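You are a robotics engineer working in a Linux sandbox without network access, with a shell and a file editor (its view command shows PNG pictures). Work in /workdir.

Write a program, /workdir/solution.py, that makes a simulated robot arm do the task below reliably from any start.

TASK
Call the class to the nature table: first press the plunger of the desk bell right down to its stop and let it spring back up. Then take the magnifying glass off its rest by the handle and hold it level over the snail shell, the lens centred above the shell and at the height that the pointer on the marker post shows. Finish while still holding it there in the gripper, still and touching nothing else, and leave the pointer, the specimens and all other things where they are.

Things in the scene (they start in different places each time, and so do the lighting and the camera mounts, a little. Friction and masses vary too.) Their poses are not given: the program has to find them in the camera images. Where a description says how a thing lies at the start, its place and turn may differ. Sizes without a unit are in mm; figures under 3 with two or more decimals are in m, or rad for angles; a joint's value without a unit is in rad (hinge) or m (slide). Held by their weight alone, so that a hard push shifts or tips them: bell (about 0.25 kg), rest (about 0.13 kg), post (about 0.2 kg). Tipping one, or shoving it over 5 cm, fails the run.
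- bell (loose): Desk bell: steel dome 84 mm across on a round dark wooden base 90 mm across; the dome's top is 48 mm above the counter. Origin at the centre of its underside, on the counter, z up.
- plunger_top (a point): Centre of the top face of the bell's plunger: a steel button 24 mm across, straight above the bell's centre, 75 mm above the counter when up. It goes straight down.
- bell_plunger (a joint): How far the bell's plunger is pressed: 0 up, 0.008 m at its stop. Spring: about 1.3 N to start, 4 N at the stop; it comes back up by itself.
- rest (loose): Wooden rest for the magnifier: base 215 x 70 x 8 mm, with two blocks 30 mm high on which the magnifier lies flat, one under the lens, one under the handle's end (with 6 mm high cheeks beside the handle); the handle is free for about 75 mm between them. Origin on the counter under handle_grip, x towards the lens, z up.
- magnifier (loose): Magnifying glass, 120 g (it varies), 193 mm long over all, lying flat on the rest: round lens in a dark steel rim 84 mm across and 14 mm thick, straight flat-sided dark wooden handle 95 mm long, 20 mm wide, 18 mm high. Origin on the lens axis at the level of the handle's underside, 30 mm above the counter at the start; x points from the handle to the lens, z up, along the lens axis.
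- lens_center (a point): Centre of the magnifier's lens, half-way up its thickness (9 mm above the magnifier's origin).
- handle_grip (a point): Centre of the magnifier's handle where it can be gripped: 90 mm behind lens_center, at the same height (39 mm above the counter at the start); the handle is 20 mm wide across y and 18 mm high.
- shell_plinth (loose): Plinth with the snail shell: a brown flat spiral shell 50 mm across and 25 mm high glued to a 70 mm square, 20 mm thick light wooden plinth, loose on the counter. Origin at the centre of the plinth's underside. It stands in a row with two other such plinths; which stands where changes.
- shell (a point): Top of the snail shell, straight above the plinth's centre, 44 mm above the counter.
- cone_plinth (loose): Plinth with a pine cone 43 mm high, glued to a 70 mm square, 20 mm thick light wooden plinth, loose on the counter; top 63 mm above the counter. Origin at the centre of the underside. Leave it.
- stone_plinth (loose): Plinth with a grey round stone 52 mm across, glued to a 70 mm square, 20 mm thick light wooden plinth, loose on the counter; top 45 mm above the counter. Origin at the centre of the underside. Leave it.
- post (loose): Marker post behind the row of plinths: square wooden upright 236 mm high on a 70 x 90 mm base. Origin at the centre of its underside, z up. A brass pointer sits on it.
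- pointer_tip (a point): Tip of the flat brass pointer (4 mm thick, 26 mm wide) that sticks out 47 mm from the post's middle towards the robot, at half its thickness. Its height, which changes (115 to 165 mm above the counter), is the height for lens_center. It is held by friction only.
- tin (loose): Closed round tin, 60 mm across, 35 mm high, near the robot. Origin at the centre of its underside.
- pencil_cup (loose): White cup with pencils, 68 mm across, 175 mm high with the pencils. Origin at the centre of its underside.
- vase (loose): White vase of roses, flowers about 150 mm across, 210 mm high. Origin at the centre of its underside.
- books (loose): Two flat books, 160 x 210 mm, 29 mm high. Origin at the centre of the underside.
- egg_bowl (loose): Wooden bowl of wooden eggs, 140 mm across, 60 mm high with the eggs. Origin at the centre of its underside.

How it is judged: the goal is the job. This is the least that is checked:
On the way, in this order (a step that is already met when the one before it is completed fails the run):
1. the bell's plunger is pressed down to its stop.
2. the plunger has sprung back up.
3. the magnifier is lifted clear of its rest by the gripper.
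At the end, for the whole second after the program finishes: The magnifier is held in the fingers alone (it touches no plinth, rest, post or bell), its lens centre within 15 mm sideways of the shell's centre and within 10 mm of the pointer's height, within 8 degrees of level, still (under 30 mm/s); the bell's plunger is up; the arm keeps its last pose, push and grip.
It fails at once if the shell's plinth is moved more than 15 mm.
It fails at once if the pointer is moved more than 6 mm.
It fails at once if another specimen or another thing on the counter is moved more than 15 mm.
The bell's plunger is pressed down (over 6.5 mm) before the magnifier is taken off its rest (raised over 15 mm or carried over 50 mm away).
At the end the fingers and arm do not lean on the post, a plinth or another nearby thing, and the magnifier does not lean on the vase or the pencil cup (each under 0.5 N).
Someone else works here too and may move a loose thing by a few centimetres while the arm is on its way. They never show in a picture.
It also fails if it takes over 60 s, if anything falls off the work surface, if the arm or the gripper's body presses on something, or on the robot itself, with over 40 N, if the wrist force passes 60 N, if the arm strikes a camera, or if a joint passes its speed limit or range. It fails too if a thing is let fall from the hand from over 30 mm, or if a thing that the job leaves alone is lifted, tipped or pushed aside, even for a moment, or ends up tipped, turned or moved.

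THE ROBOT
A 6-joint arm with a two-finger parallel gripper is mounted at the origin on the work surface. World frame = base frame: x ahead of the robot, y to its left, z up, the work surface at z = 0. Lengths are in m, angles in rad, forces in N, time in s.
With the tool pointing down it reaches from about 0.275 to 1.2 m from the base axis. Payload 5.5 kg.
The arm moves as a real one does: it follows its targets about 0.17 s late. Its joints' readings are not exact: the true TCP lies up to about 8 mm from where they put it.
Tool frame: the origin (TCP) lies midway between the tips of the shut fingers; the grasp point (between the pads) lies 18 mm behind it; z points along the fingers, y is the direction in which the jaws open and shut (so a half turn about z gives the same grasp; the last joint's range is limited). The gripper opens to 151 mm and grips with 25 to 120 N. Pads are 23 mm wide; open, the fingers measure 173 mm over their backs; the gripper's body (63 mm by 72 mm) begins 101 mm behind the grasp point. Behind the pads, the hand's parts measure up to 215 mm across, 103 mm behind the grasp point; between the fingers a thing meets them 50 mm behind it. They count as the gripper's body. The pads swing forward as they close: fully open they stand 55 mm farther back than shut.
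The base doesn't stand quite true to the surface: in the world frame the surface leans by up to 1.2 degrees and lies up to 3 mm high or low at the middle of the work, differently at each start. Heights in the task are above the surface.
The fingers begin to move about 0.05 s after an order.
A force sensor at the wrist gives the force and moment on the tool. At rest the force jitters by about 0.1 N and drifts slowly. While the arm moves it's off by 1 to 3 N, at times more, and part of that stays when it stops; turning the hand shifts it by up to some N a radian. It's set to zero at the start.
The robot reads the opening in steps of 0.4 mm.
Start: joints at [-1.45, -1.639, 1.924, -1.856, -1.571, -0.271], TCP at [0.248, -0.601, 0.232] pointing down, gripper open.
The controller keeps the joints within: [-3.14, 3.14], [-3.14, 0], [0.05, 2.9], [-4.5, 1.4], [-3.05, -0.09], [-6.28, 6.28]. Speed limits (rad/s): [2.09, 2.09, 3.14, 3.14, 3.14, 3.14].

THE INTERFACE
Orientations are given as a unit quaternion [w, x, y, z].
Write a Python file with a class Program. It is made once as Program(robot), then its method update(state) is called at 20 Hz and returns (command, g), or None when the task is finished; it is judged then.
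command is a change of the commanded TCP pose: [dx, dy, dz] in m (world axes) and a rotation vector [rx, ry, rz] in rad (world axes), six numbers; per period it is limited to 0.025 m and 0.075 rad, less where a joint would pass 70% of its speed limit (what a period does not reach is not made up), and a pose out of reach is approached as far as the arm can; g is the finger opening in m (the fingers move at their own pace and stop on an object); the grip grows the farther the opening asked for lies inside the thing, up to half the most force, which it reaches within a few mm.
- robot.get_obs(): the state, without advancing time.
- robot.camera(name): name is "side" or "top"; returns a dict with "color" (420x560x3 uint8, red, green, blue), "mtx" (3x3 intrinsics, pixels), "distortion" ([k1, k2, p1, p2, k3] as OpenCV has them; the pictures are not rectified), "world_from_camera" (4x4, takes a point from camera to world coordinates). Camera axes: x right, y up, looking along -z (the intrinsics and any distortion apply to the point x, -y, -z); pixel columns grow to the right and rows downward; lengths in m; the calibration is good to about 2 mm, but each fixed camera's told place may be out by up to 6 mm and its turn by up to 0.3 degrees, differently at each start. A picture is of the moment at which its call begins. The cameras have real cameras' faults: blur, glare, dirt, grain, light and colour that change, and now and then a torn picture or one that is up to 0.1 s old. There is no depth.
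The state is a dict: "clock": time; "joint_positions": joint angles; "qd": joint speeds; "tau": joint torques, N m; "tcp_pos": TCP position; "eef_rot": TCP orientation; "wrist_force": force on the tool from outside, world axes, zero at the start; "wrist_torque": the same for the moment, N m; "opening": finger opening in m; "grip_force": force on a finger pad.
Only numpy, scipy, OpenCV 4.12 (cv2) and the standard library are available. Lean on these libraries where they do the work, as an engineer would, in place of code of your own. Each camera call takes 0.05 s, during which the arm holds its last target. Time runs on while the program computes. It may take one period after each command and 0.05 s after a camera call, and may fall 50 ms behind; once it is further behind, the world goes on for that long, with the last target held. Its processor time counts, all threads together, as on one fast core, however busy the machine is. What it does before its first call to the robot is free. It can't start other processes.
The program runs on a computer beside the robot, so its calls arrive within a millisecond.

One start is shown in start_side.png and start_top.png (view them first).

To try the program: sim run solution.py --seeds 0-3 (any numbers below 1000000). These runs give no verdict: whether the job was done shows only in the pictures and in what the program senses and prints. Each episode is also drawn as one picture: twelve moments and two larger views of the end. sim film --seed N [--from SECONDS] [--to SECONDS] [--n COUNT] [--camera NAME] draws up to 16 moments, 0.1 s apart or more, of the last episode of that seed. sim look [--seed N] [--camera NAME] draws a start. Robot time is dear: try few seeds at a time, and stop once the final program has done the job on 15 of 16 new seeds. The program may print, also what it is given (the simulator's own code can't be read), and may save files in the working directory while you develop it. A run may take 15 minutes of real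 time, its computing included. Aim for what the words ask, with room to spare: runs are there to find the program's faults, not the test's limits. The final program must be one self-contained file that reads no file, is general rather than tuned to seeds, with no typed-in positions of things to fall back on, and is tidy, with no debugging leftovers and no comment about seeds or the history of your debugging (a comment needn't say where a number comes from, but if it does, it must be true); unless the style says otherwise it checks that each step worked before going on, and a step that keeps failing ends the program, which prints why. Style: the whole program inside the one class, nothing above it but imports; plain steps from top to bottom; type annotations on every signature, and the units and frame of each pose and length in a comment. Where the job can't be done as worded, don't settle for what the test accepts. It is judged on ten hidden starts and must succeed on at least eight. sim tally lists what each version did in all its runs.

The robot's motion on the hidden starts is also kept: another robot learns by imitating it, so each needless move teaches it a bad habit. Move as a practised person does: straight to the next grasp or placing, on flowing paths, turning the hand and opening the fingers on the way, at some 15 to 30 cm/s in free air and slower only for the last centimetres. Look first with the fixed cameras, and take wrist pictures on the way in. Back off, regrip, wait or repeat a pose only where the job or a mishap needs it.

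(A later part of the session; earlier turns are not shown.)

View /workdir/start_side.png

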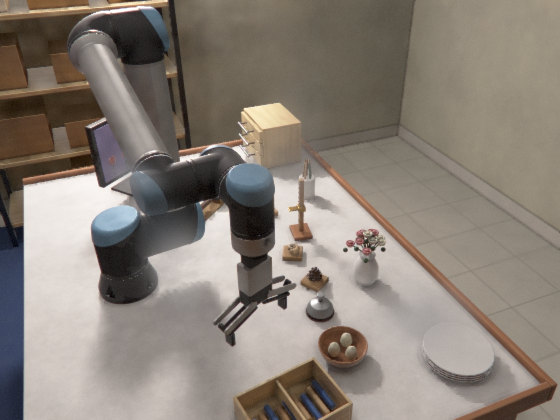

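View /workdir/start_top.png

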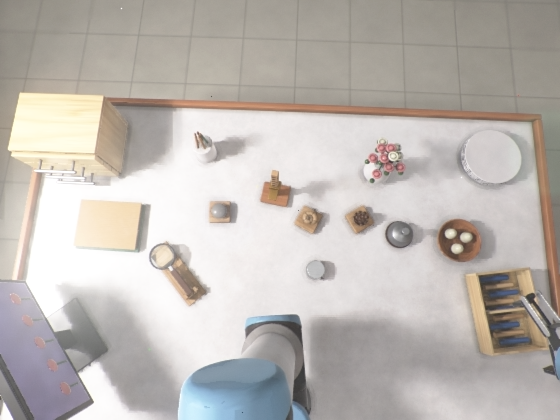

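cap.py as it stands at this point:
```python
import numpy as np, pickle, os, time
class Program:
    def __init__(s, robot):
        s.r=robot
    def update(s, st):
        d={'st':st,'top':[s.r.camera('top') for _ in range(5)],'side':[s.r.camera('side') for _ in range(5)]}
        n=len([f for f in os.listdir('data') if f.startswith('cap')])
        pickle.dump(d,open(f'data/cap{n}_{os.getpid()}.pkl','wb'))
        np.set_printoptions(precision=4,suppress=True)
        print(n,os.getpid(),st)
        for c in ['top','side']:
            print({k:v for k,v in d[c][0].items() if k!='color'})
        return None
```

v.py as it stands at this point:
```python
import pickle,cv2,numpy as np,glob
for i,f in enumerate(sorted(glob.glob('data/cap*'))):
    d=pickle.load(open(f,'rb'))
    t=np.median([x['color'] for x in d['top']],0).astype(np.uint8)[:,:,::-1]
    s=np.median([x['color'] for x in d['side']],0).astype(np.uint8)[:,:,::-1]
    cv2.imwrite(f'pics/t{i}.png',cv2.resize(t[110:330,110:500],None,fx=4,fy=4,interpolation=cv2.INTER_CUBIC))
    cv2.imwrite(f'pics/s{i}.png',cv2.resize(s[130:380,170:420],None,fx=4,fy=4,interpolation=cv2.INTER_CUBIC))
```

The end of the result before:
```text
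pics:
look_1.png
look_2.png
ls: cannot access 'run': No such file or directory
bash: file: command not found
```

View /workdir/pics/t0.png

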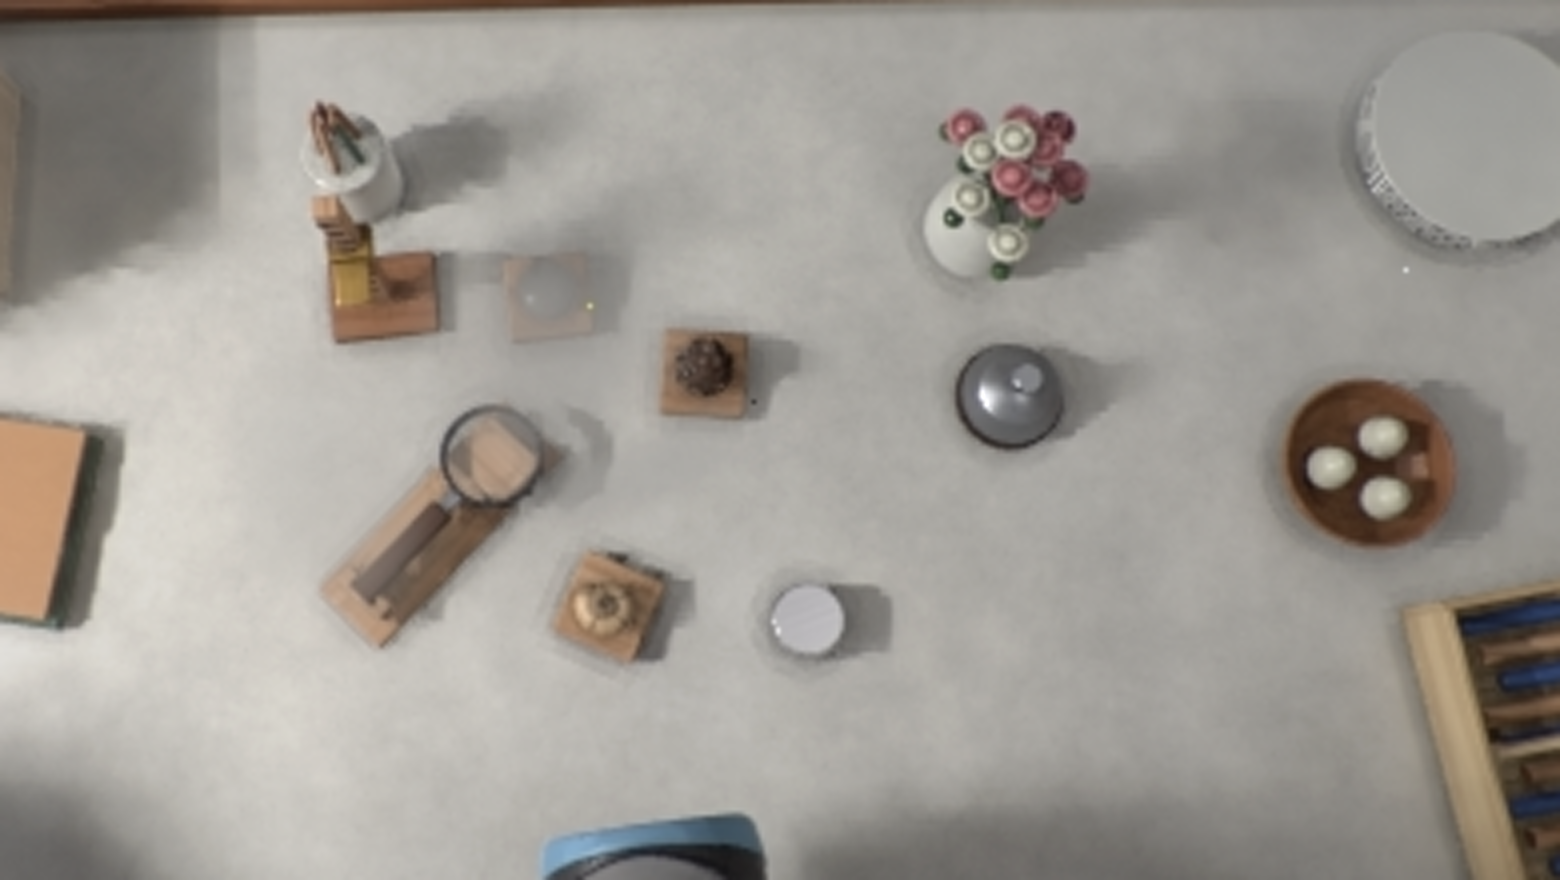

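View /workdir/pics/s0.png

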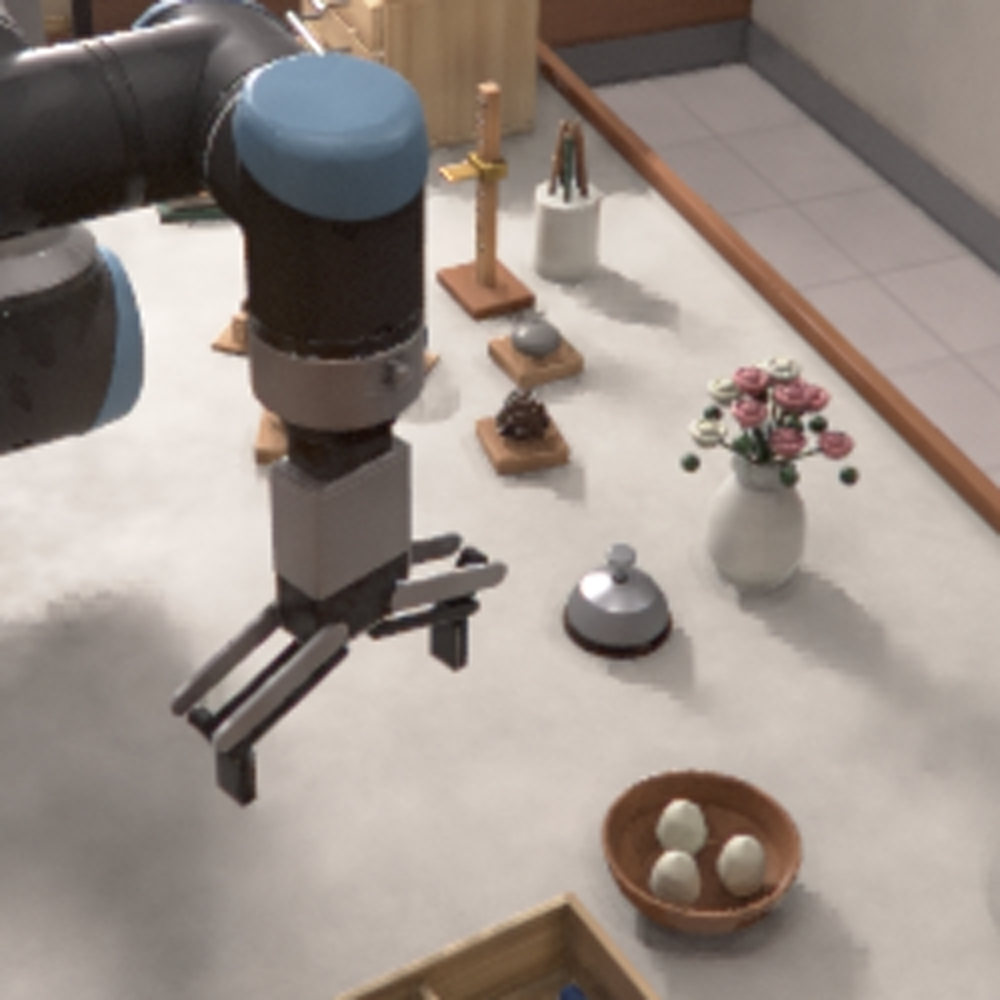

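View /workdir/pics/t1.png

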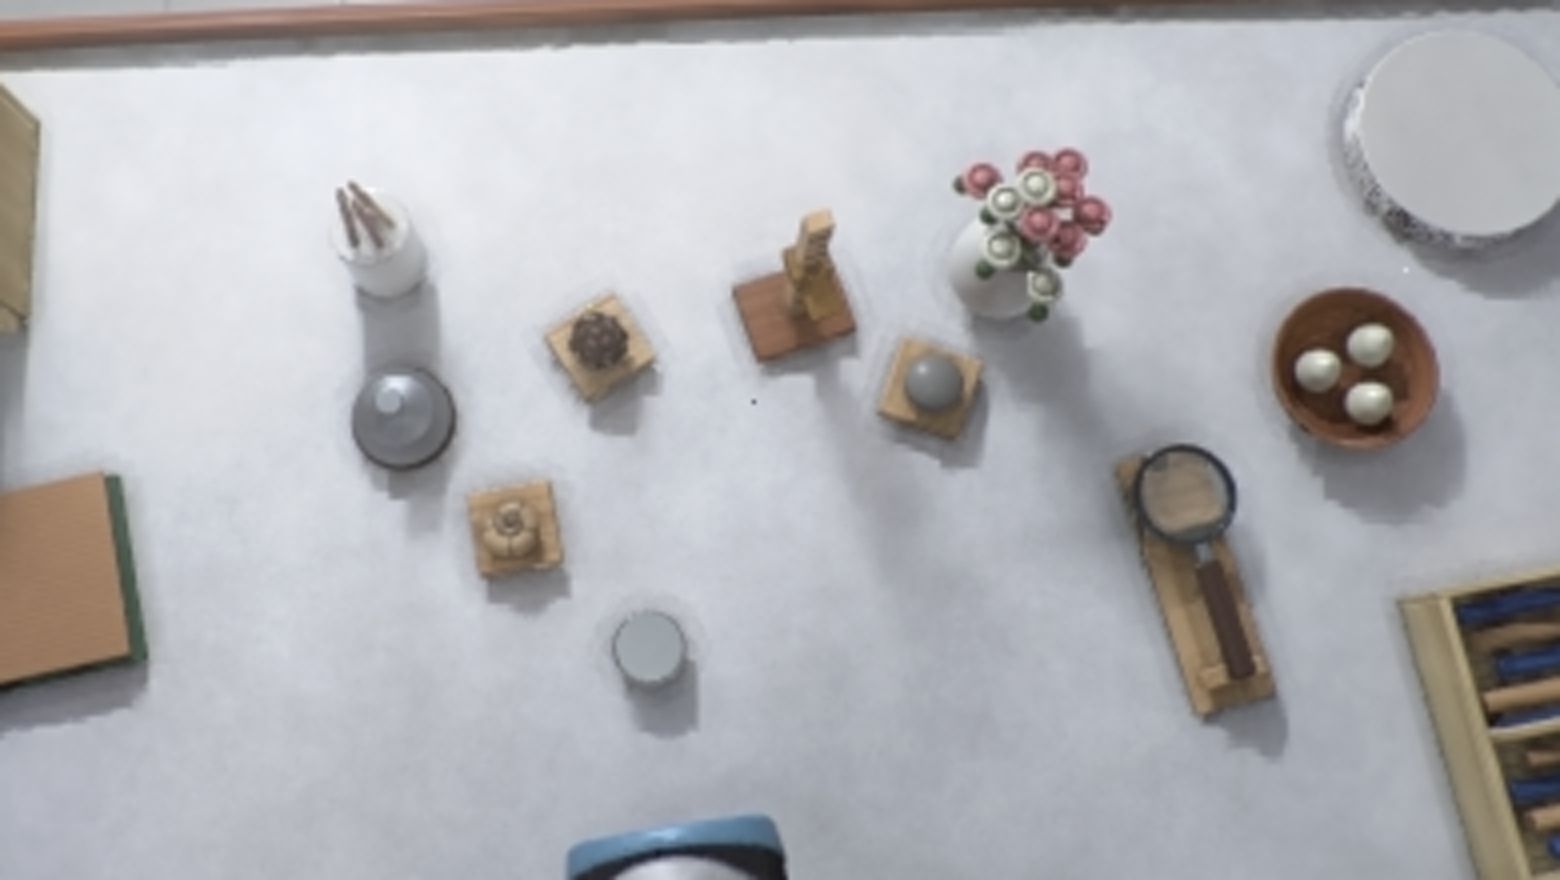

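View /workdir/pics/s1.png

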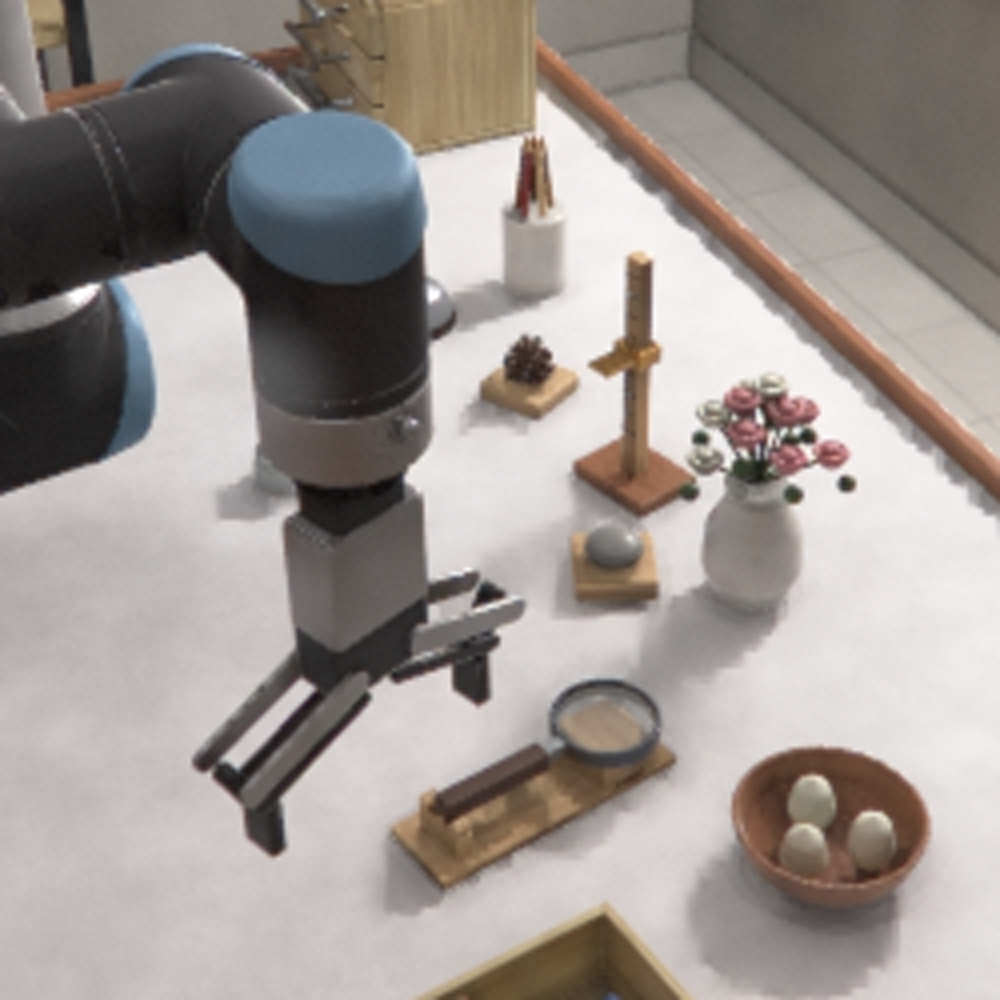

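```bash
cd /workdir; cat > cap.py <<'E'
import numpy as np, pickle, os
class Program:
    def __init__(s, robot):
        s.r=robot
    def update(s, st):
        d={'st':st,'top':[s.r.camera('top') for _ in range(3)],'side':[s.r.camera('side') for _ in range(2)]}
        n=len([f for f in os.listdir('data') if f.startswith('cap')])
        pickle.dump(d,open(f'data/cap{n}_{os.getpid()}.pkl','wb'))
        print(n,os.getpid())
        return None
E
sim run cap.py --seeds 2-9 | grep -A0 -E "seed|^    "; sim run cap.py --seeds 10-17 | grep -E "seed|^    "; ls data; ls pics
```

```text
seed 2: ran (1.55 s)
--
    2 2072
seed 3: ran (1.55 s)
--
    3 2070
seed 4: ran (1.55 s)
--
    4 2073
seed 5: ran (1.55 s)
--
    5 2074
seed 6: ran (1.55 s)
--
    6 2885
seed 7: ran (1.55 s)
--
    7 2895
seed 8: ran (1.55 s)
--
    9 3085
seed 9: ran (1.55 s)
--
    8 3088
seed 10: ran (1.55 s)
    11 4092
seed 11: ran (1.55 s)
    13 4097
seed 12: ran (1.55 s)
    10 4096
seed 13: ran (1.55 s)
    12 4101
seed 14: ran (1.55 s)
    14 5103
seed 15: ran (1.55 s)
    15 5106
seed 16: ran (1.55 s)
    16 5109
seed 17: ran (1.55 s)
    17 5112
cap0_899.pkl
cap10_4096.pkl
cap11_4092.pkl
cap12_4101.pkl
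cap13_4097.pkl
cap14_5103.pkl
cap15_5106.pkl
cap16_5109.pkl
cap17_5112.pkl
cap1_900.pkl
cap2_2072.pkl
cap3_2070.pkl
cap4_2073.pkl
cap5_2074.pkl
cap6_2885.pkl
cap7_2895.pkl
cap8_3088.pkl
cap9_3085.pkl
look_1.png
look_2.png
s0.png
s1.png
t0.png
t1.png
```

```bash
cd /workdir; cd data; for p in 0:0 1:1 2:2 3:3 4:4 5:5 6:6 7:7 9:8 8:9 11:10 13:11 10:12 12:13 14:14 15:15 16:16 17:17; do mv cap${p%:*}_*.pkl start${p#*:}.pkl; done; cd ..
cat > v.py <<'E'
import pickle,cv2,numpy as np,glob
T=[];S=[]
for i in range(18):
    d=pickle.load(open(f'data/start{i}.pkl','rb'))
    t=d['top'][0]['color'][:,:,::-1]; s=d['side'][0]['color'][:,:,::-1]
    t=cv2.resize(t[120:330,130:470],None,fx=2,fy=2,interpolation=cv2.INTER_CUBIC); s=cv2.resize(s[140:370,190:410],None,fx=2.5,fy=2.5,interpolation=cv2.INTER_CUBIC)
    for x in (t,s): cv2.putText(x,str(i),(5,25),0,0.8,(0,0,255),2)
    T.append(t);S.append(s)
for k in range(2):
    cv2.imwrite(f'pics/T{k}.png',np.vstack([np.hstack(T[9*k+3*j:9*k+3*j+3]) for j in range(3)]))
    cv2.imwrite(f'pics/S{k}.png',np.vstack([np.hstack(S[9*k+3*j:9*k+3*j+3]) for j in range(3)]))
E
python3 v.py
```

View /workdir/pics/T0.png

View /workdir/pics/T1.png

View /workdir/pics/S0.png

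View /workdir/pics/S1.png

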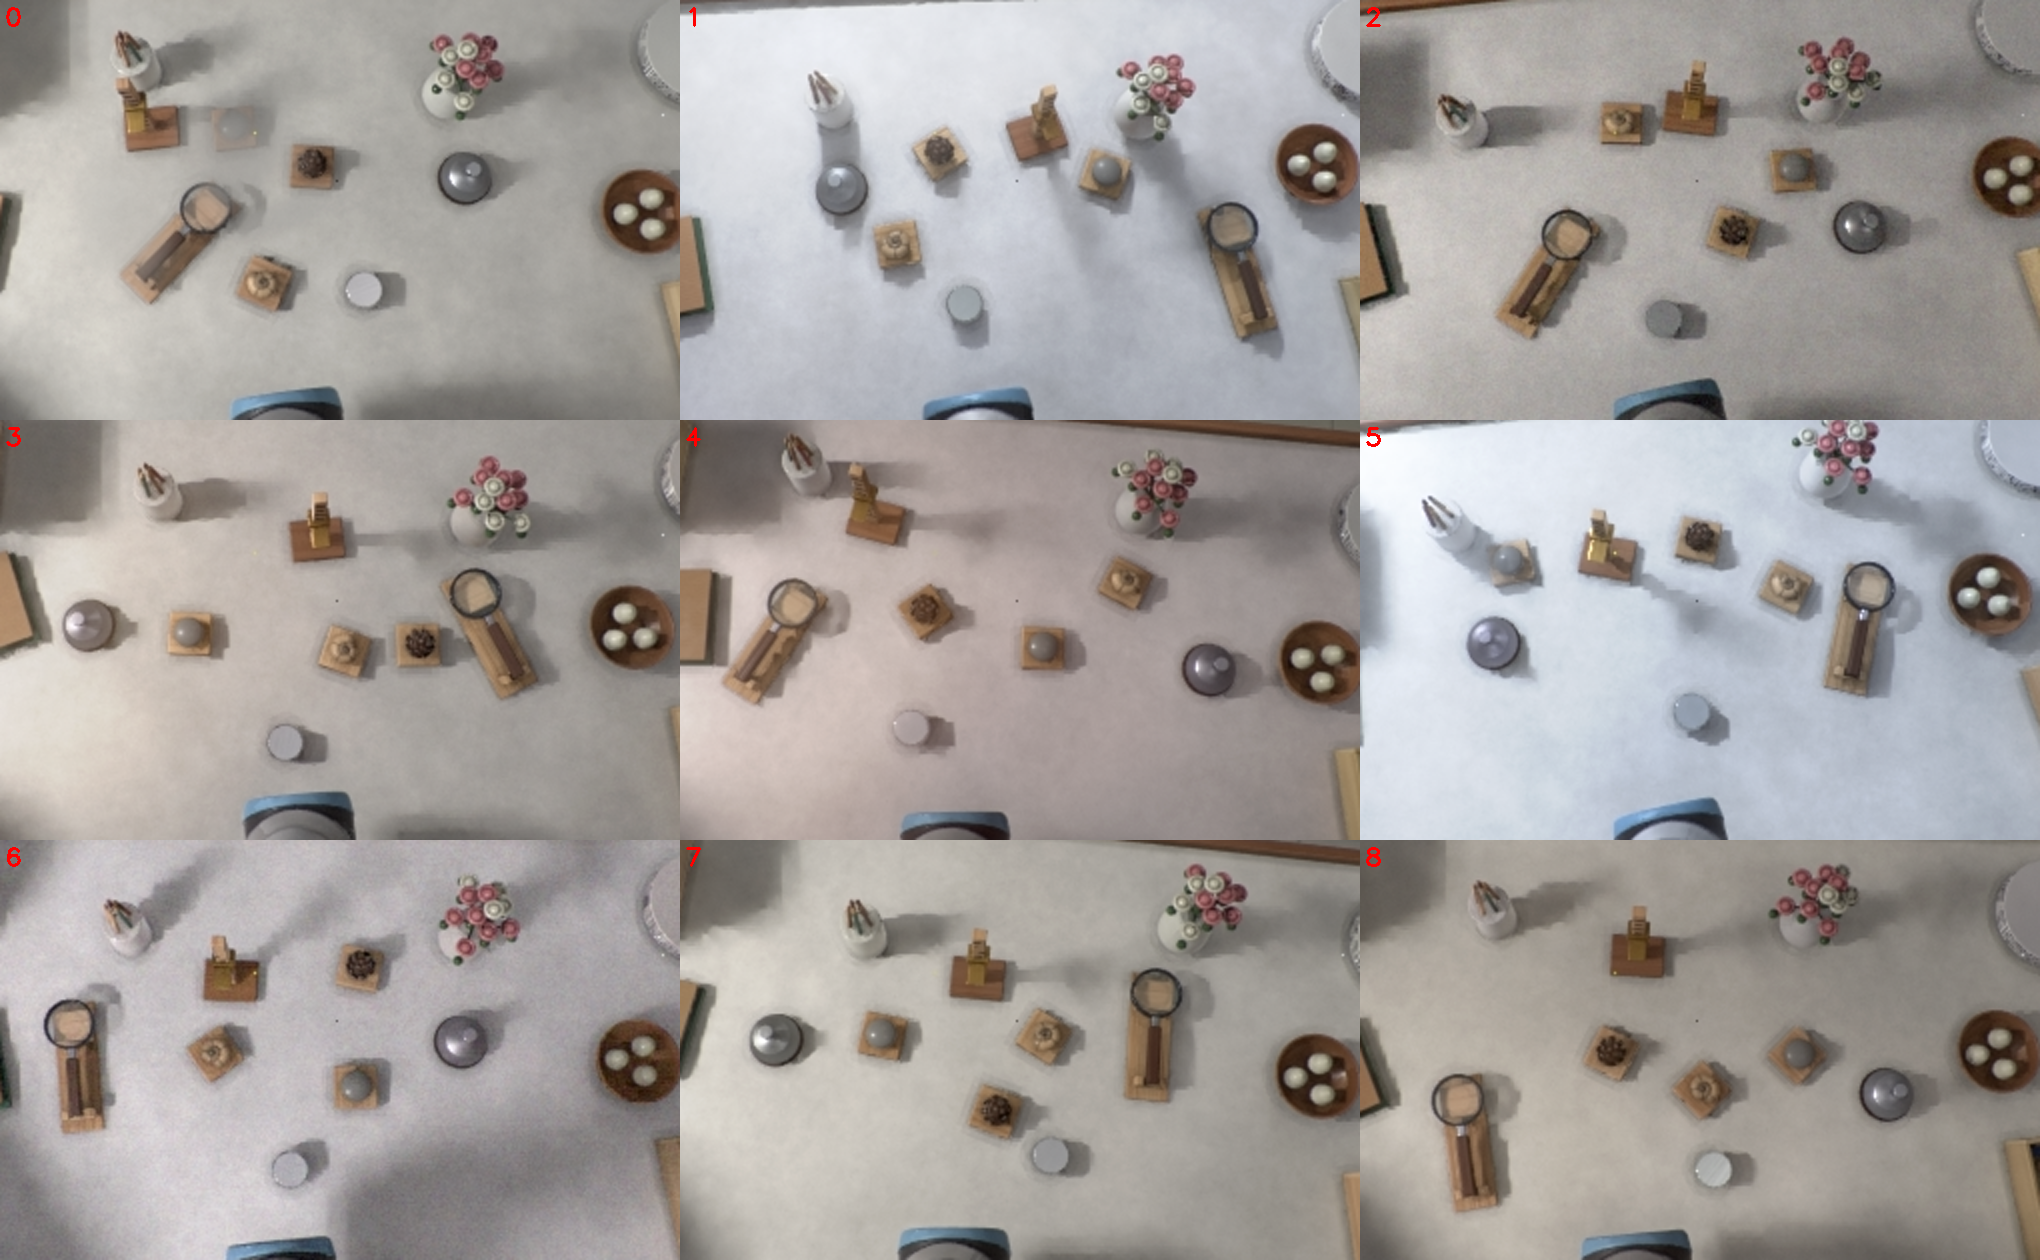

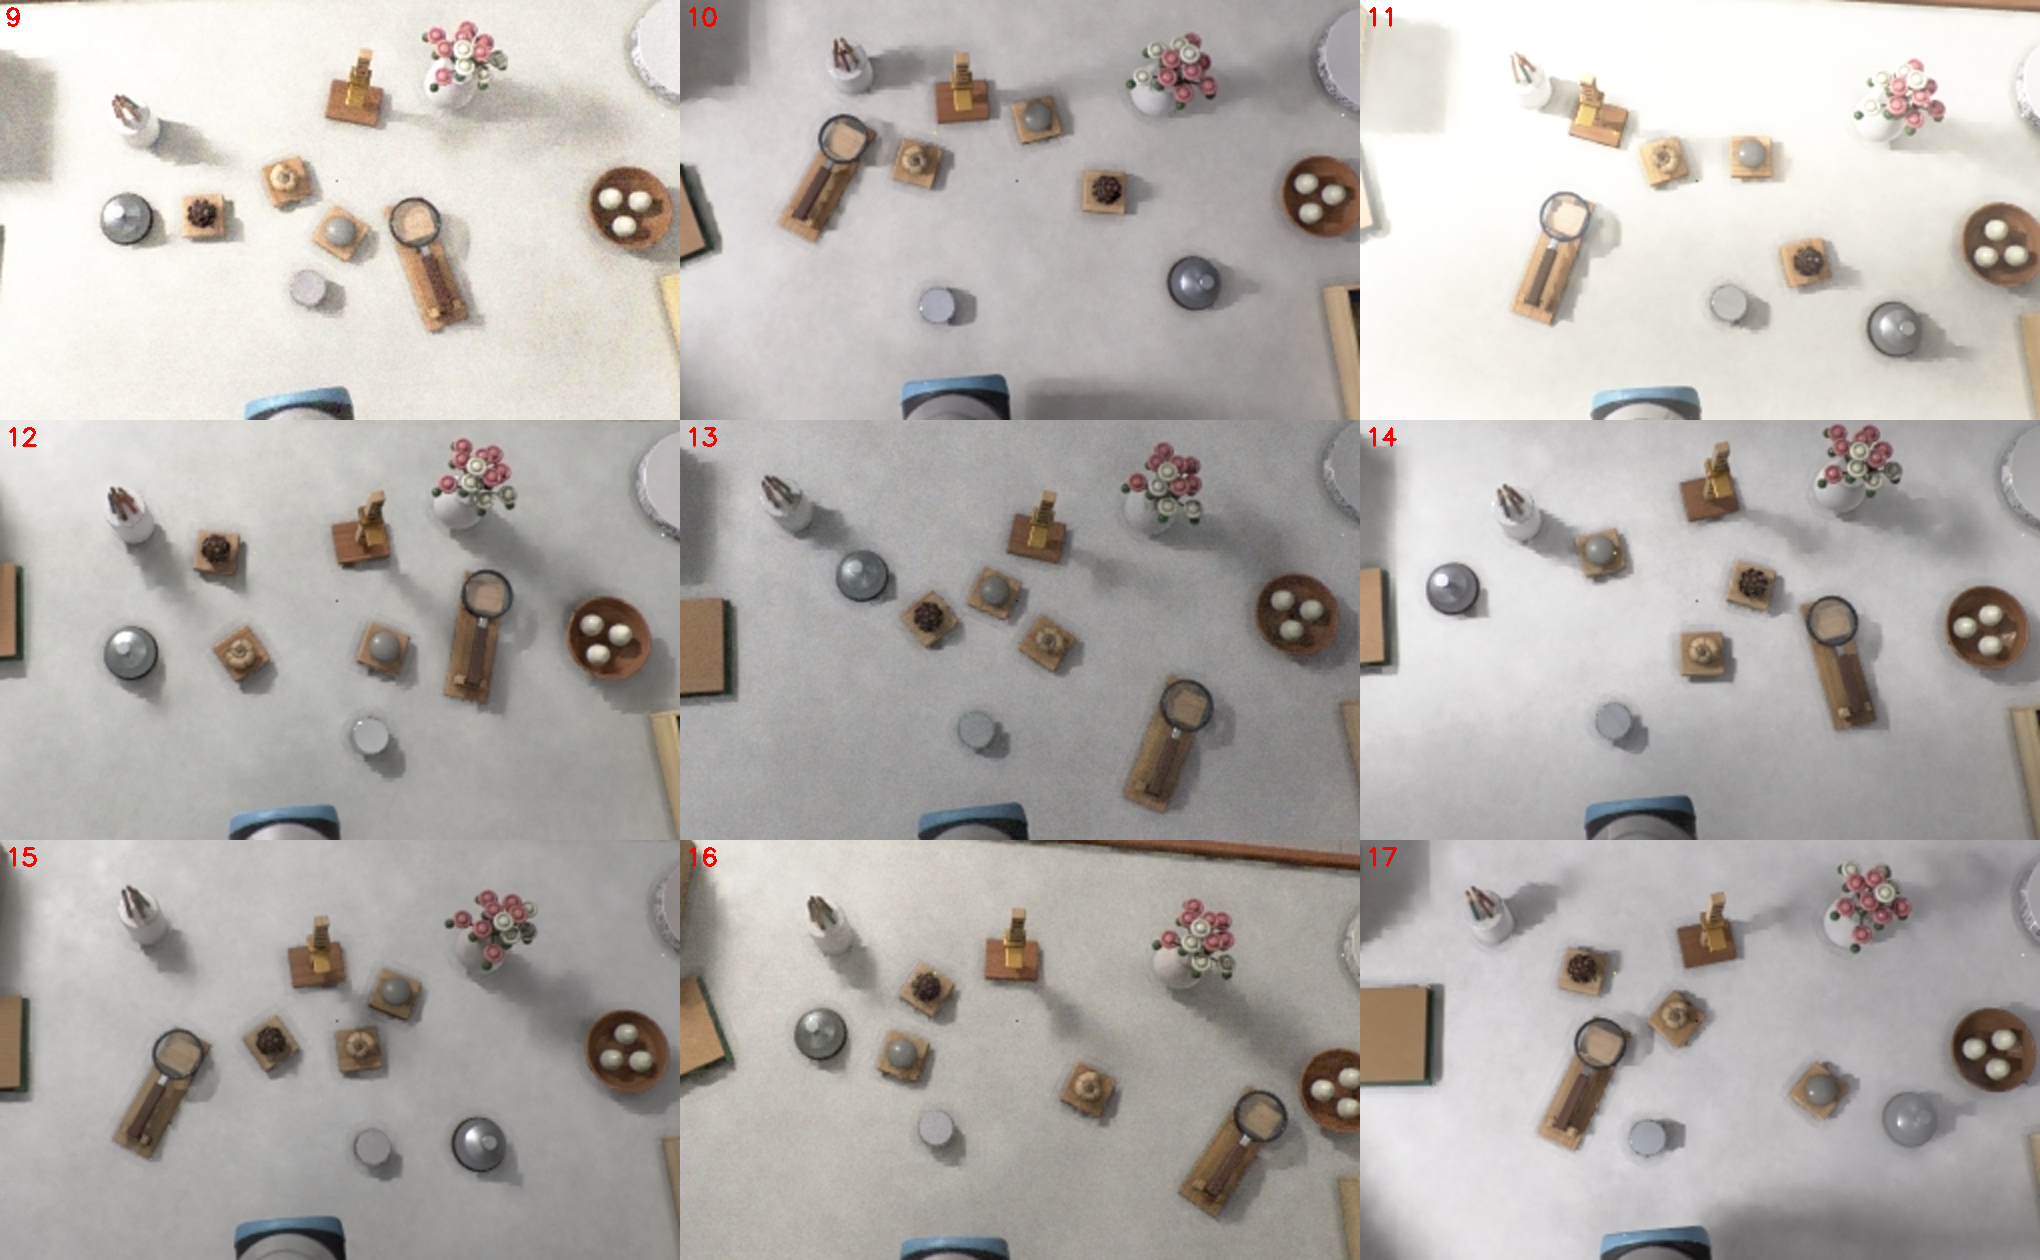

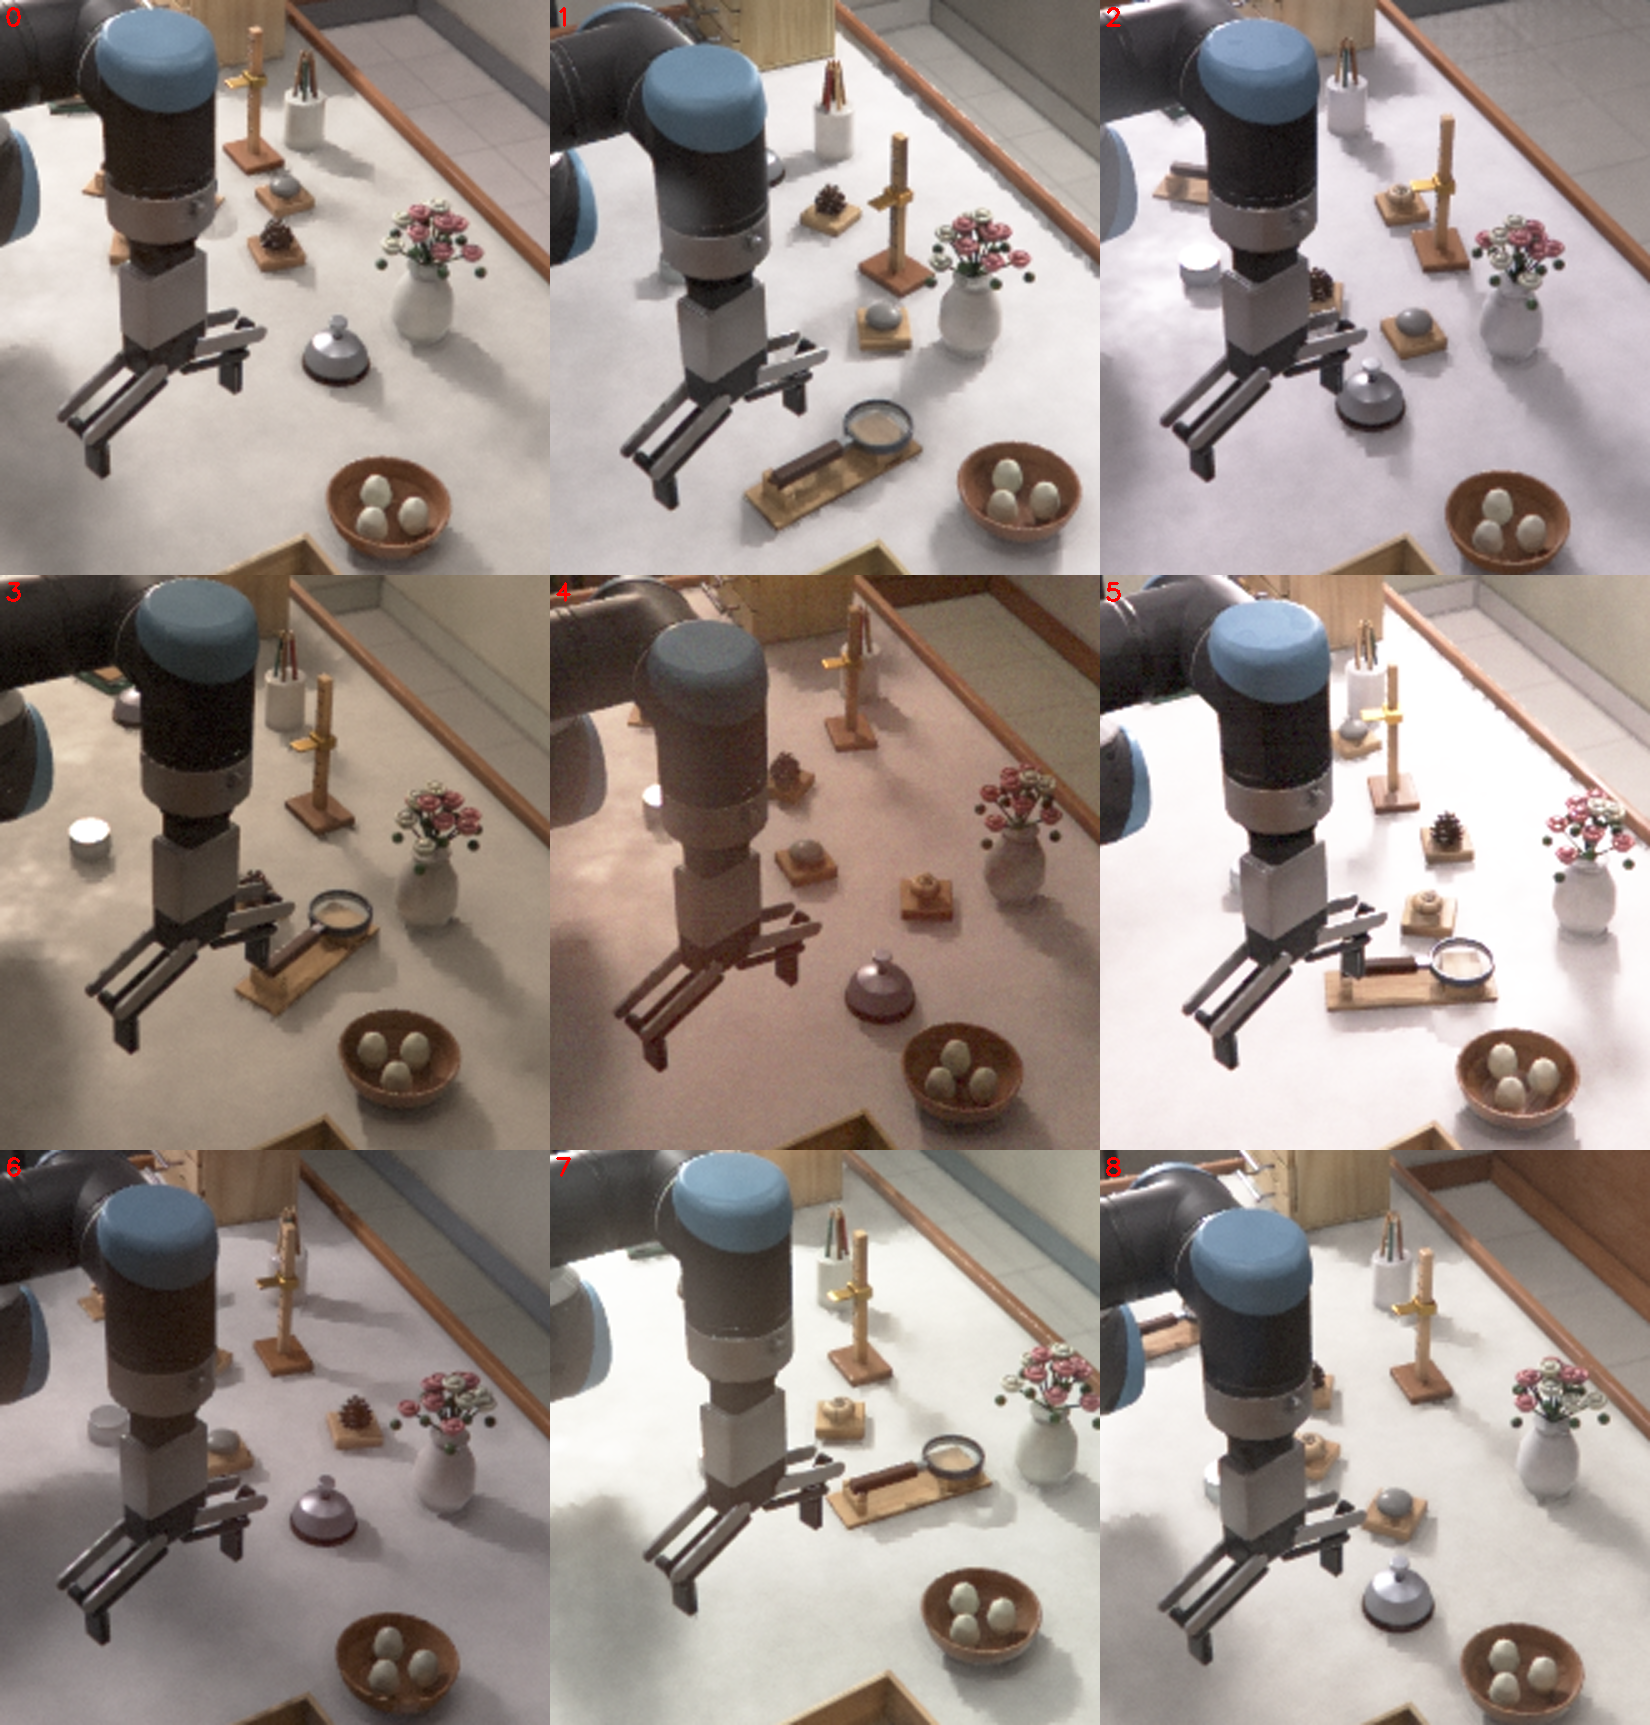

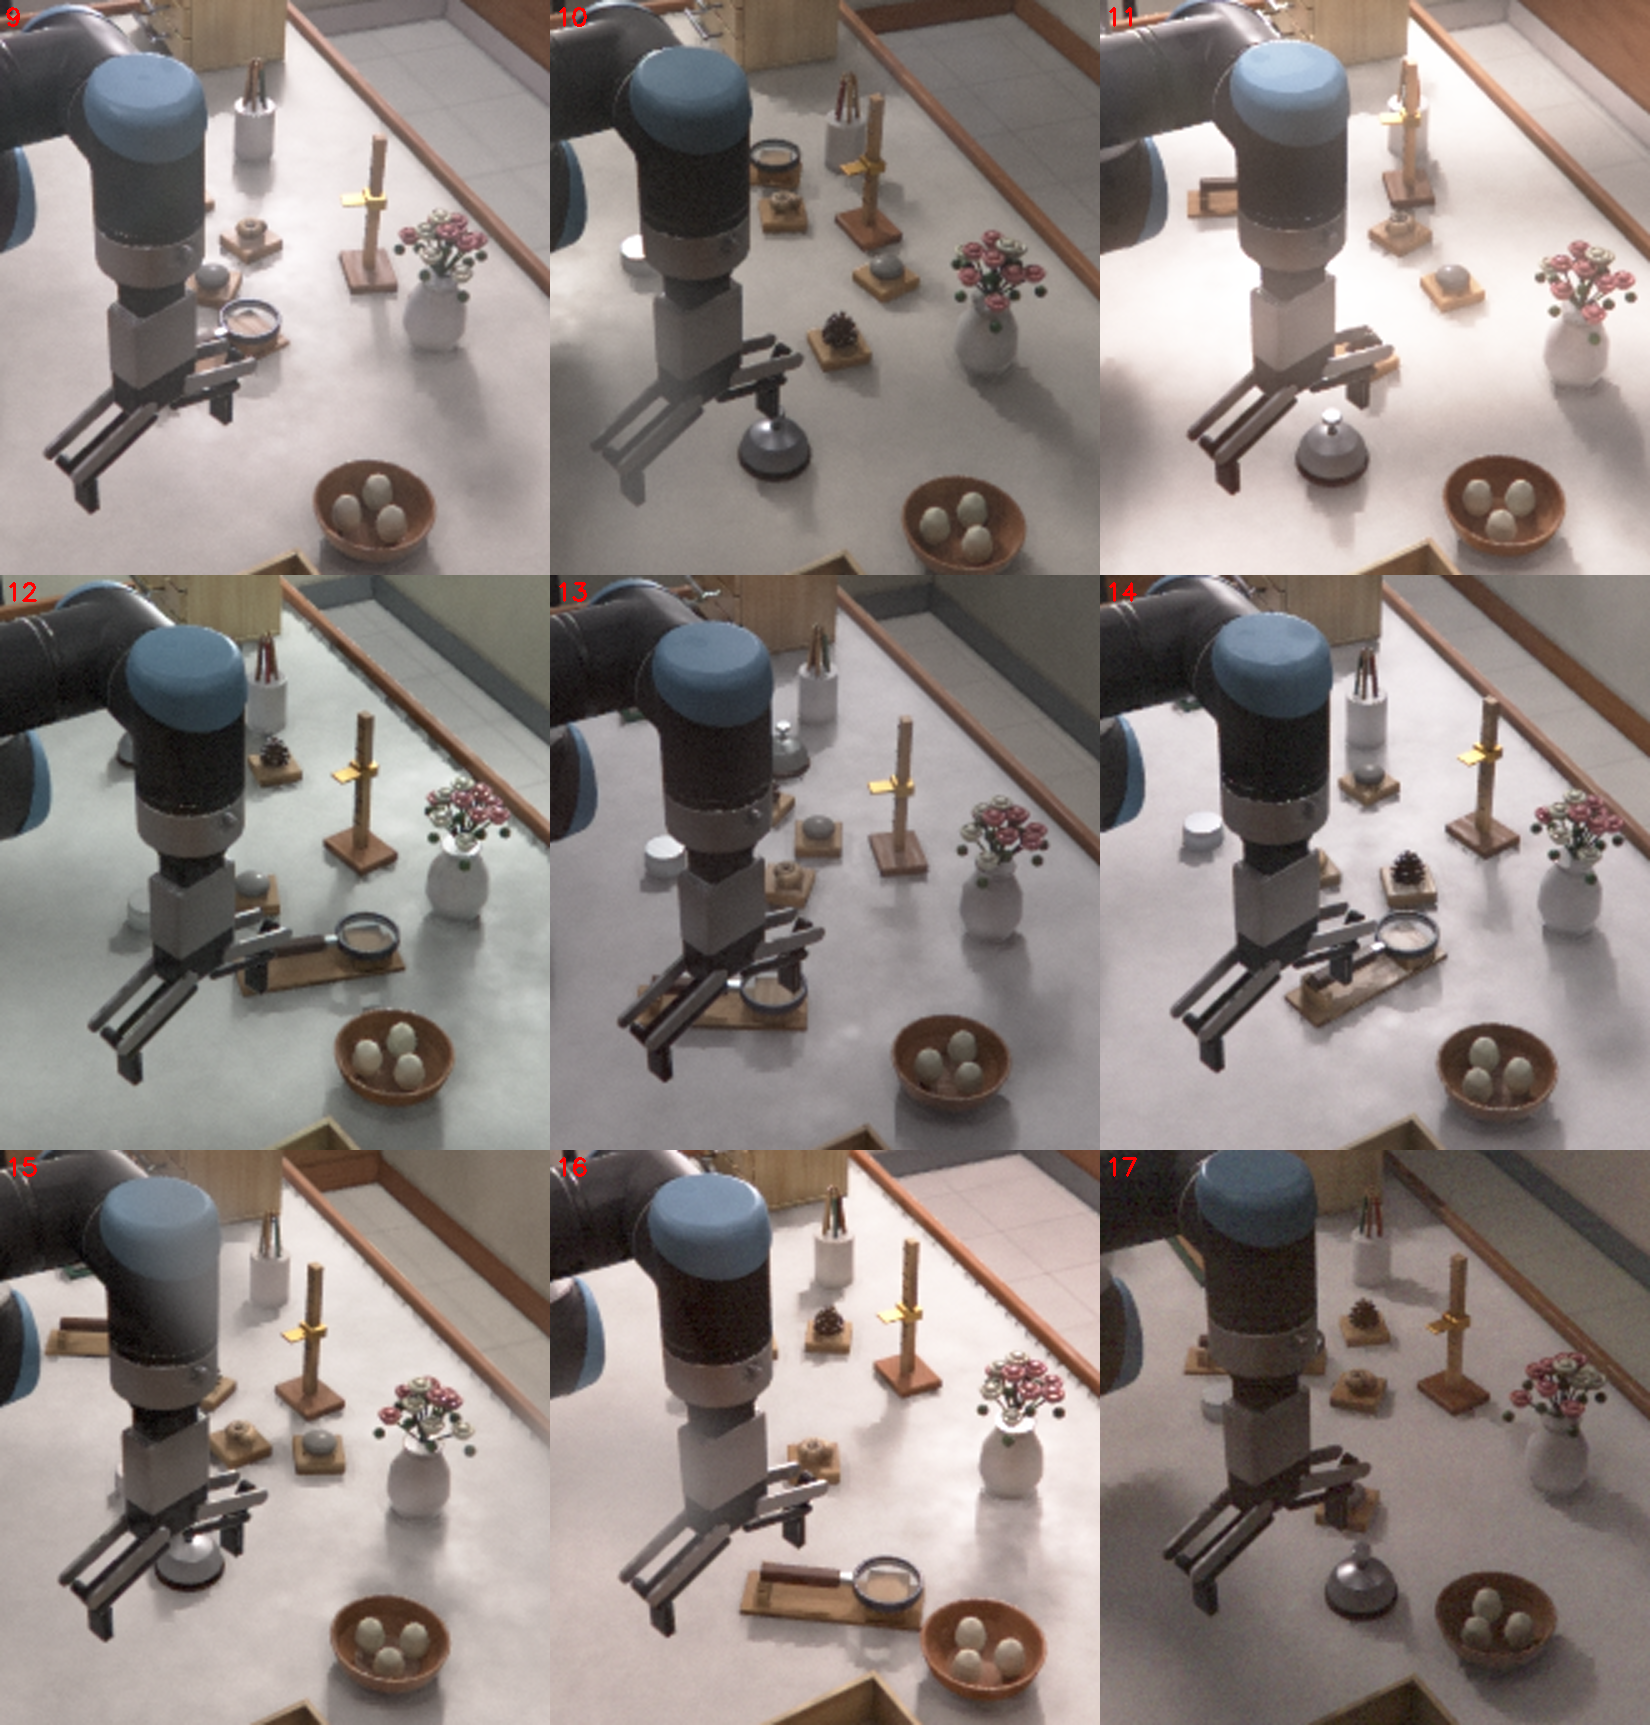

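```bash
cd /workdir; cat > v.py <<'E'
import pickle,cv2,numpy as np,glob
def crop(i,c,x,y,w=64,k=8):
    d=pickle.load(open(f'data/start{i}.pkl','rb'))
    t=np.mean([f['color'] for f in d[c]],0).astype(np.uint8)[:,:,::-1]
    if c=='top': x=130+x%680/2; y=120+y%420/2
    else: x=190+x%550/2.5;y=140+y%575/2.5
    x=int(x);y=int(y)
    return cv2.resize(t[y-40:y+40,x-40:x+40],None,fx=6,fy=6,interpolation=cv2.INTER_CUBIC)
r1=[crop(7,'top',1150,1035),crop(7,'top',1000,990),crop(12,'top',180,650),crop(15,'top',360,1010)]
r2=[crop(16,'side',835,1590),crop(16,'side',880,1330),crop(12,'side',350,790),crop(8,'side',1400,1560)]
r3=[crop(1,'side',830,460),crop(14,'side',1450,780),crop(15,'side',290,1390),crop(16,'side',720,1520)]
cv2.imwrite('pics/z.png',np.vstack([np.hstack(r) for r in (r1,r2,r3)]))
E
python3 v.py
```

View /workdir/pics/z.png

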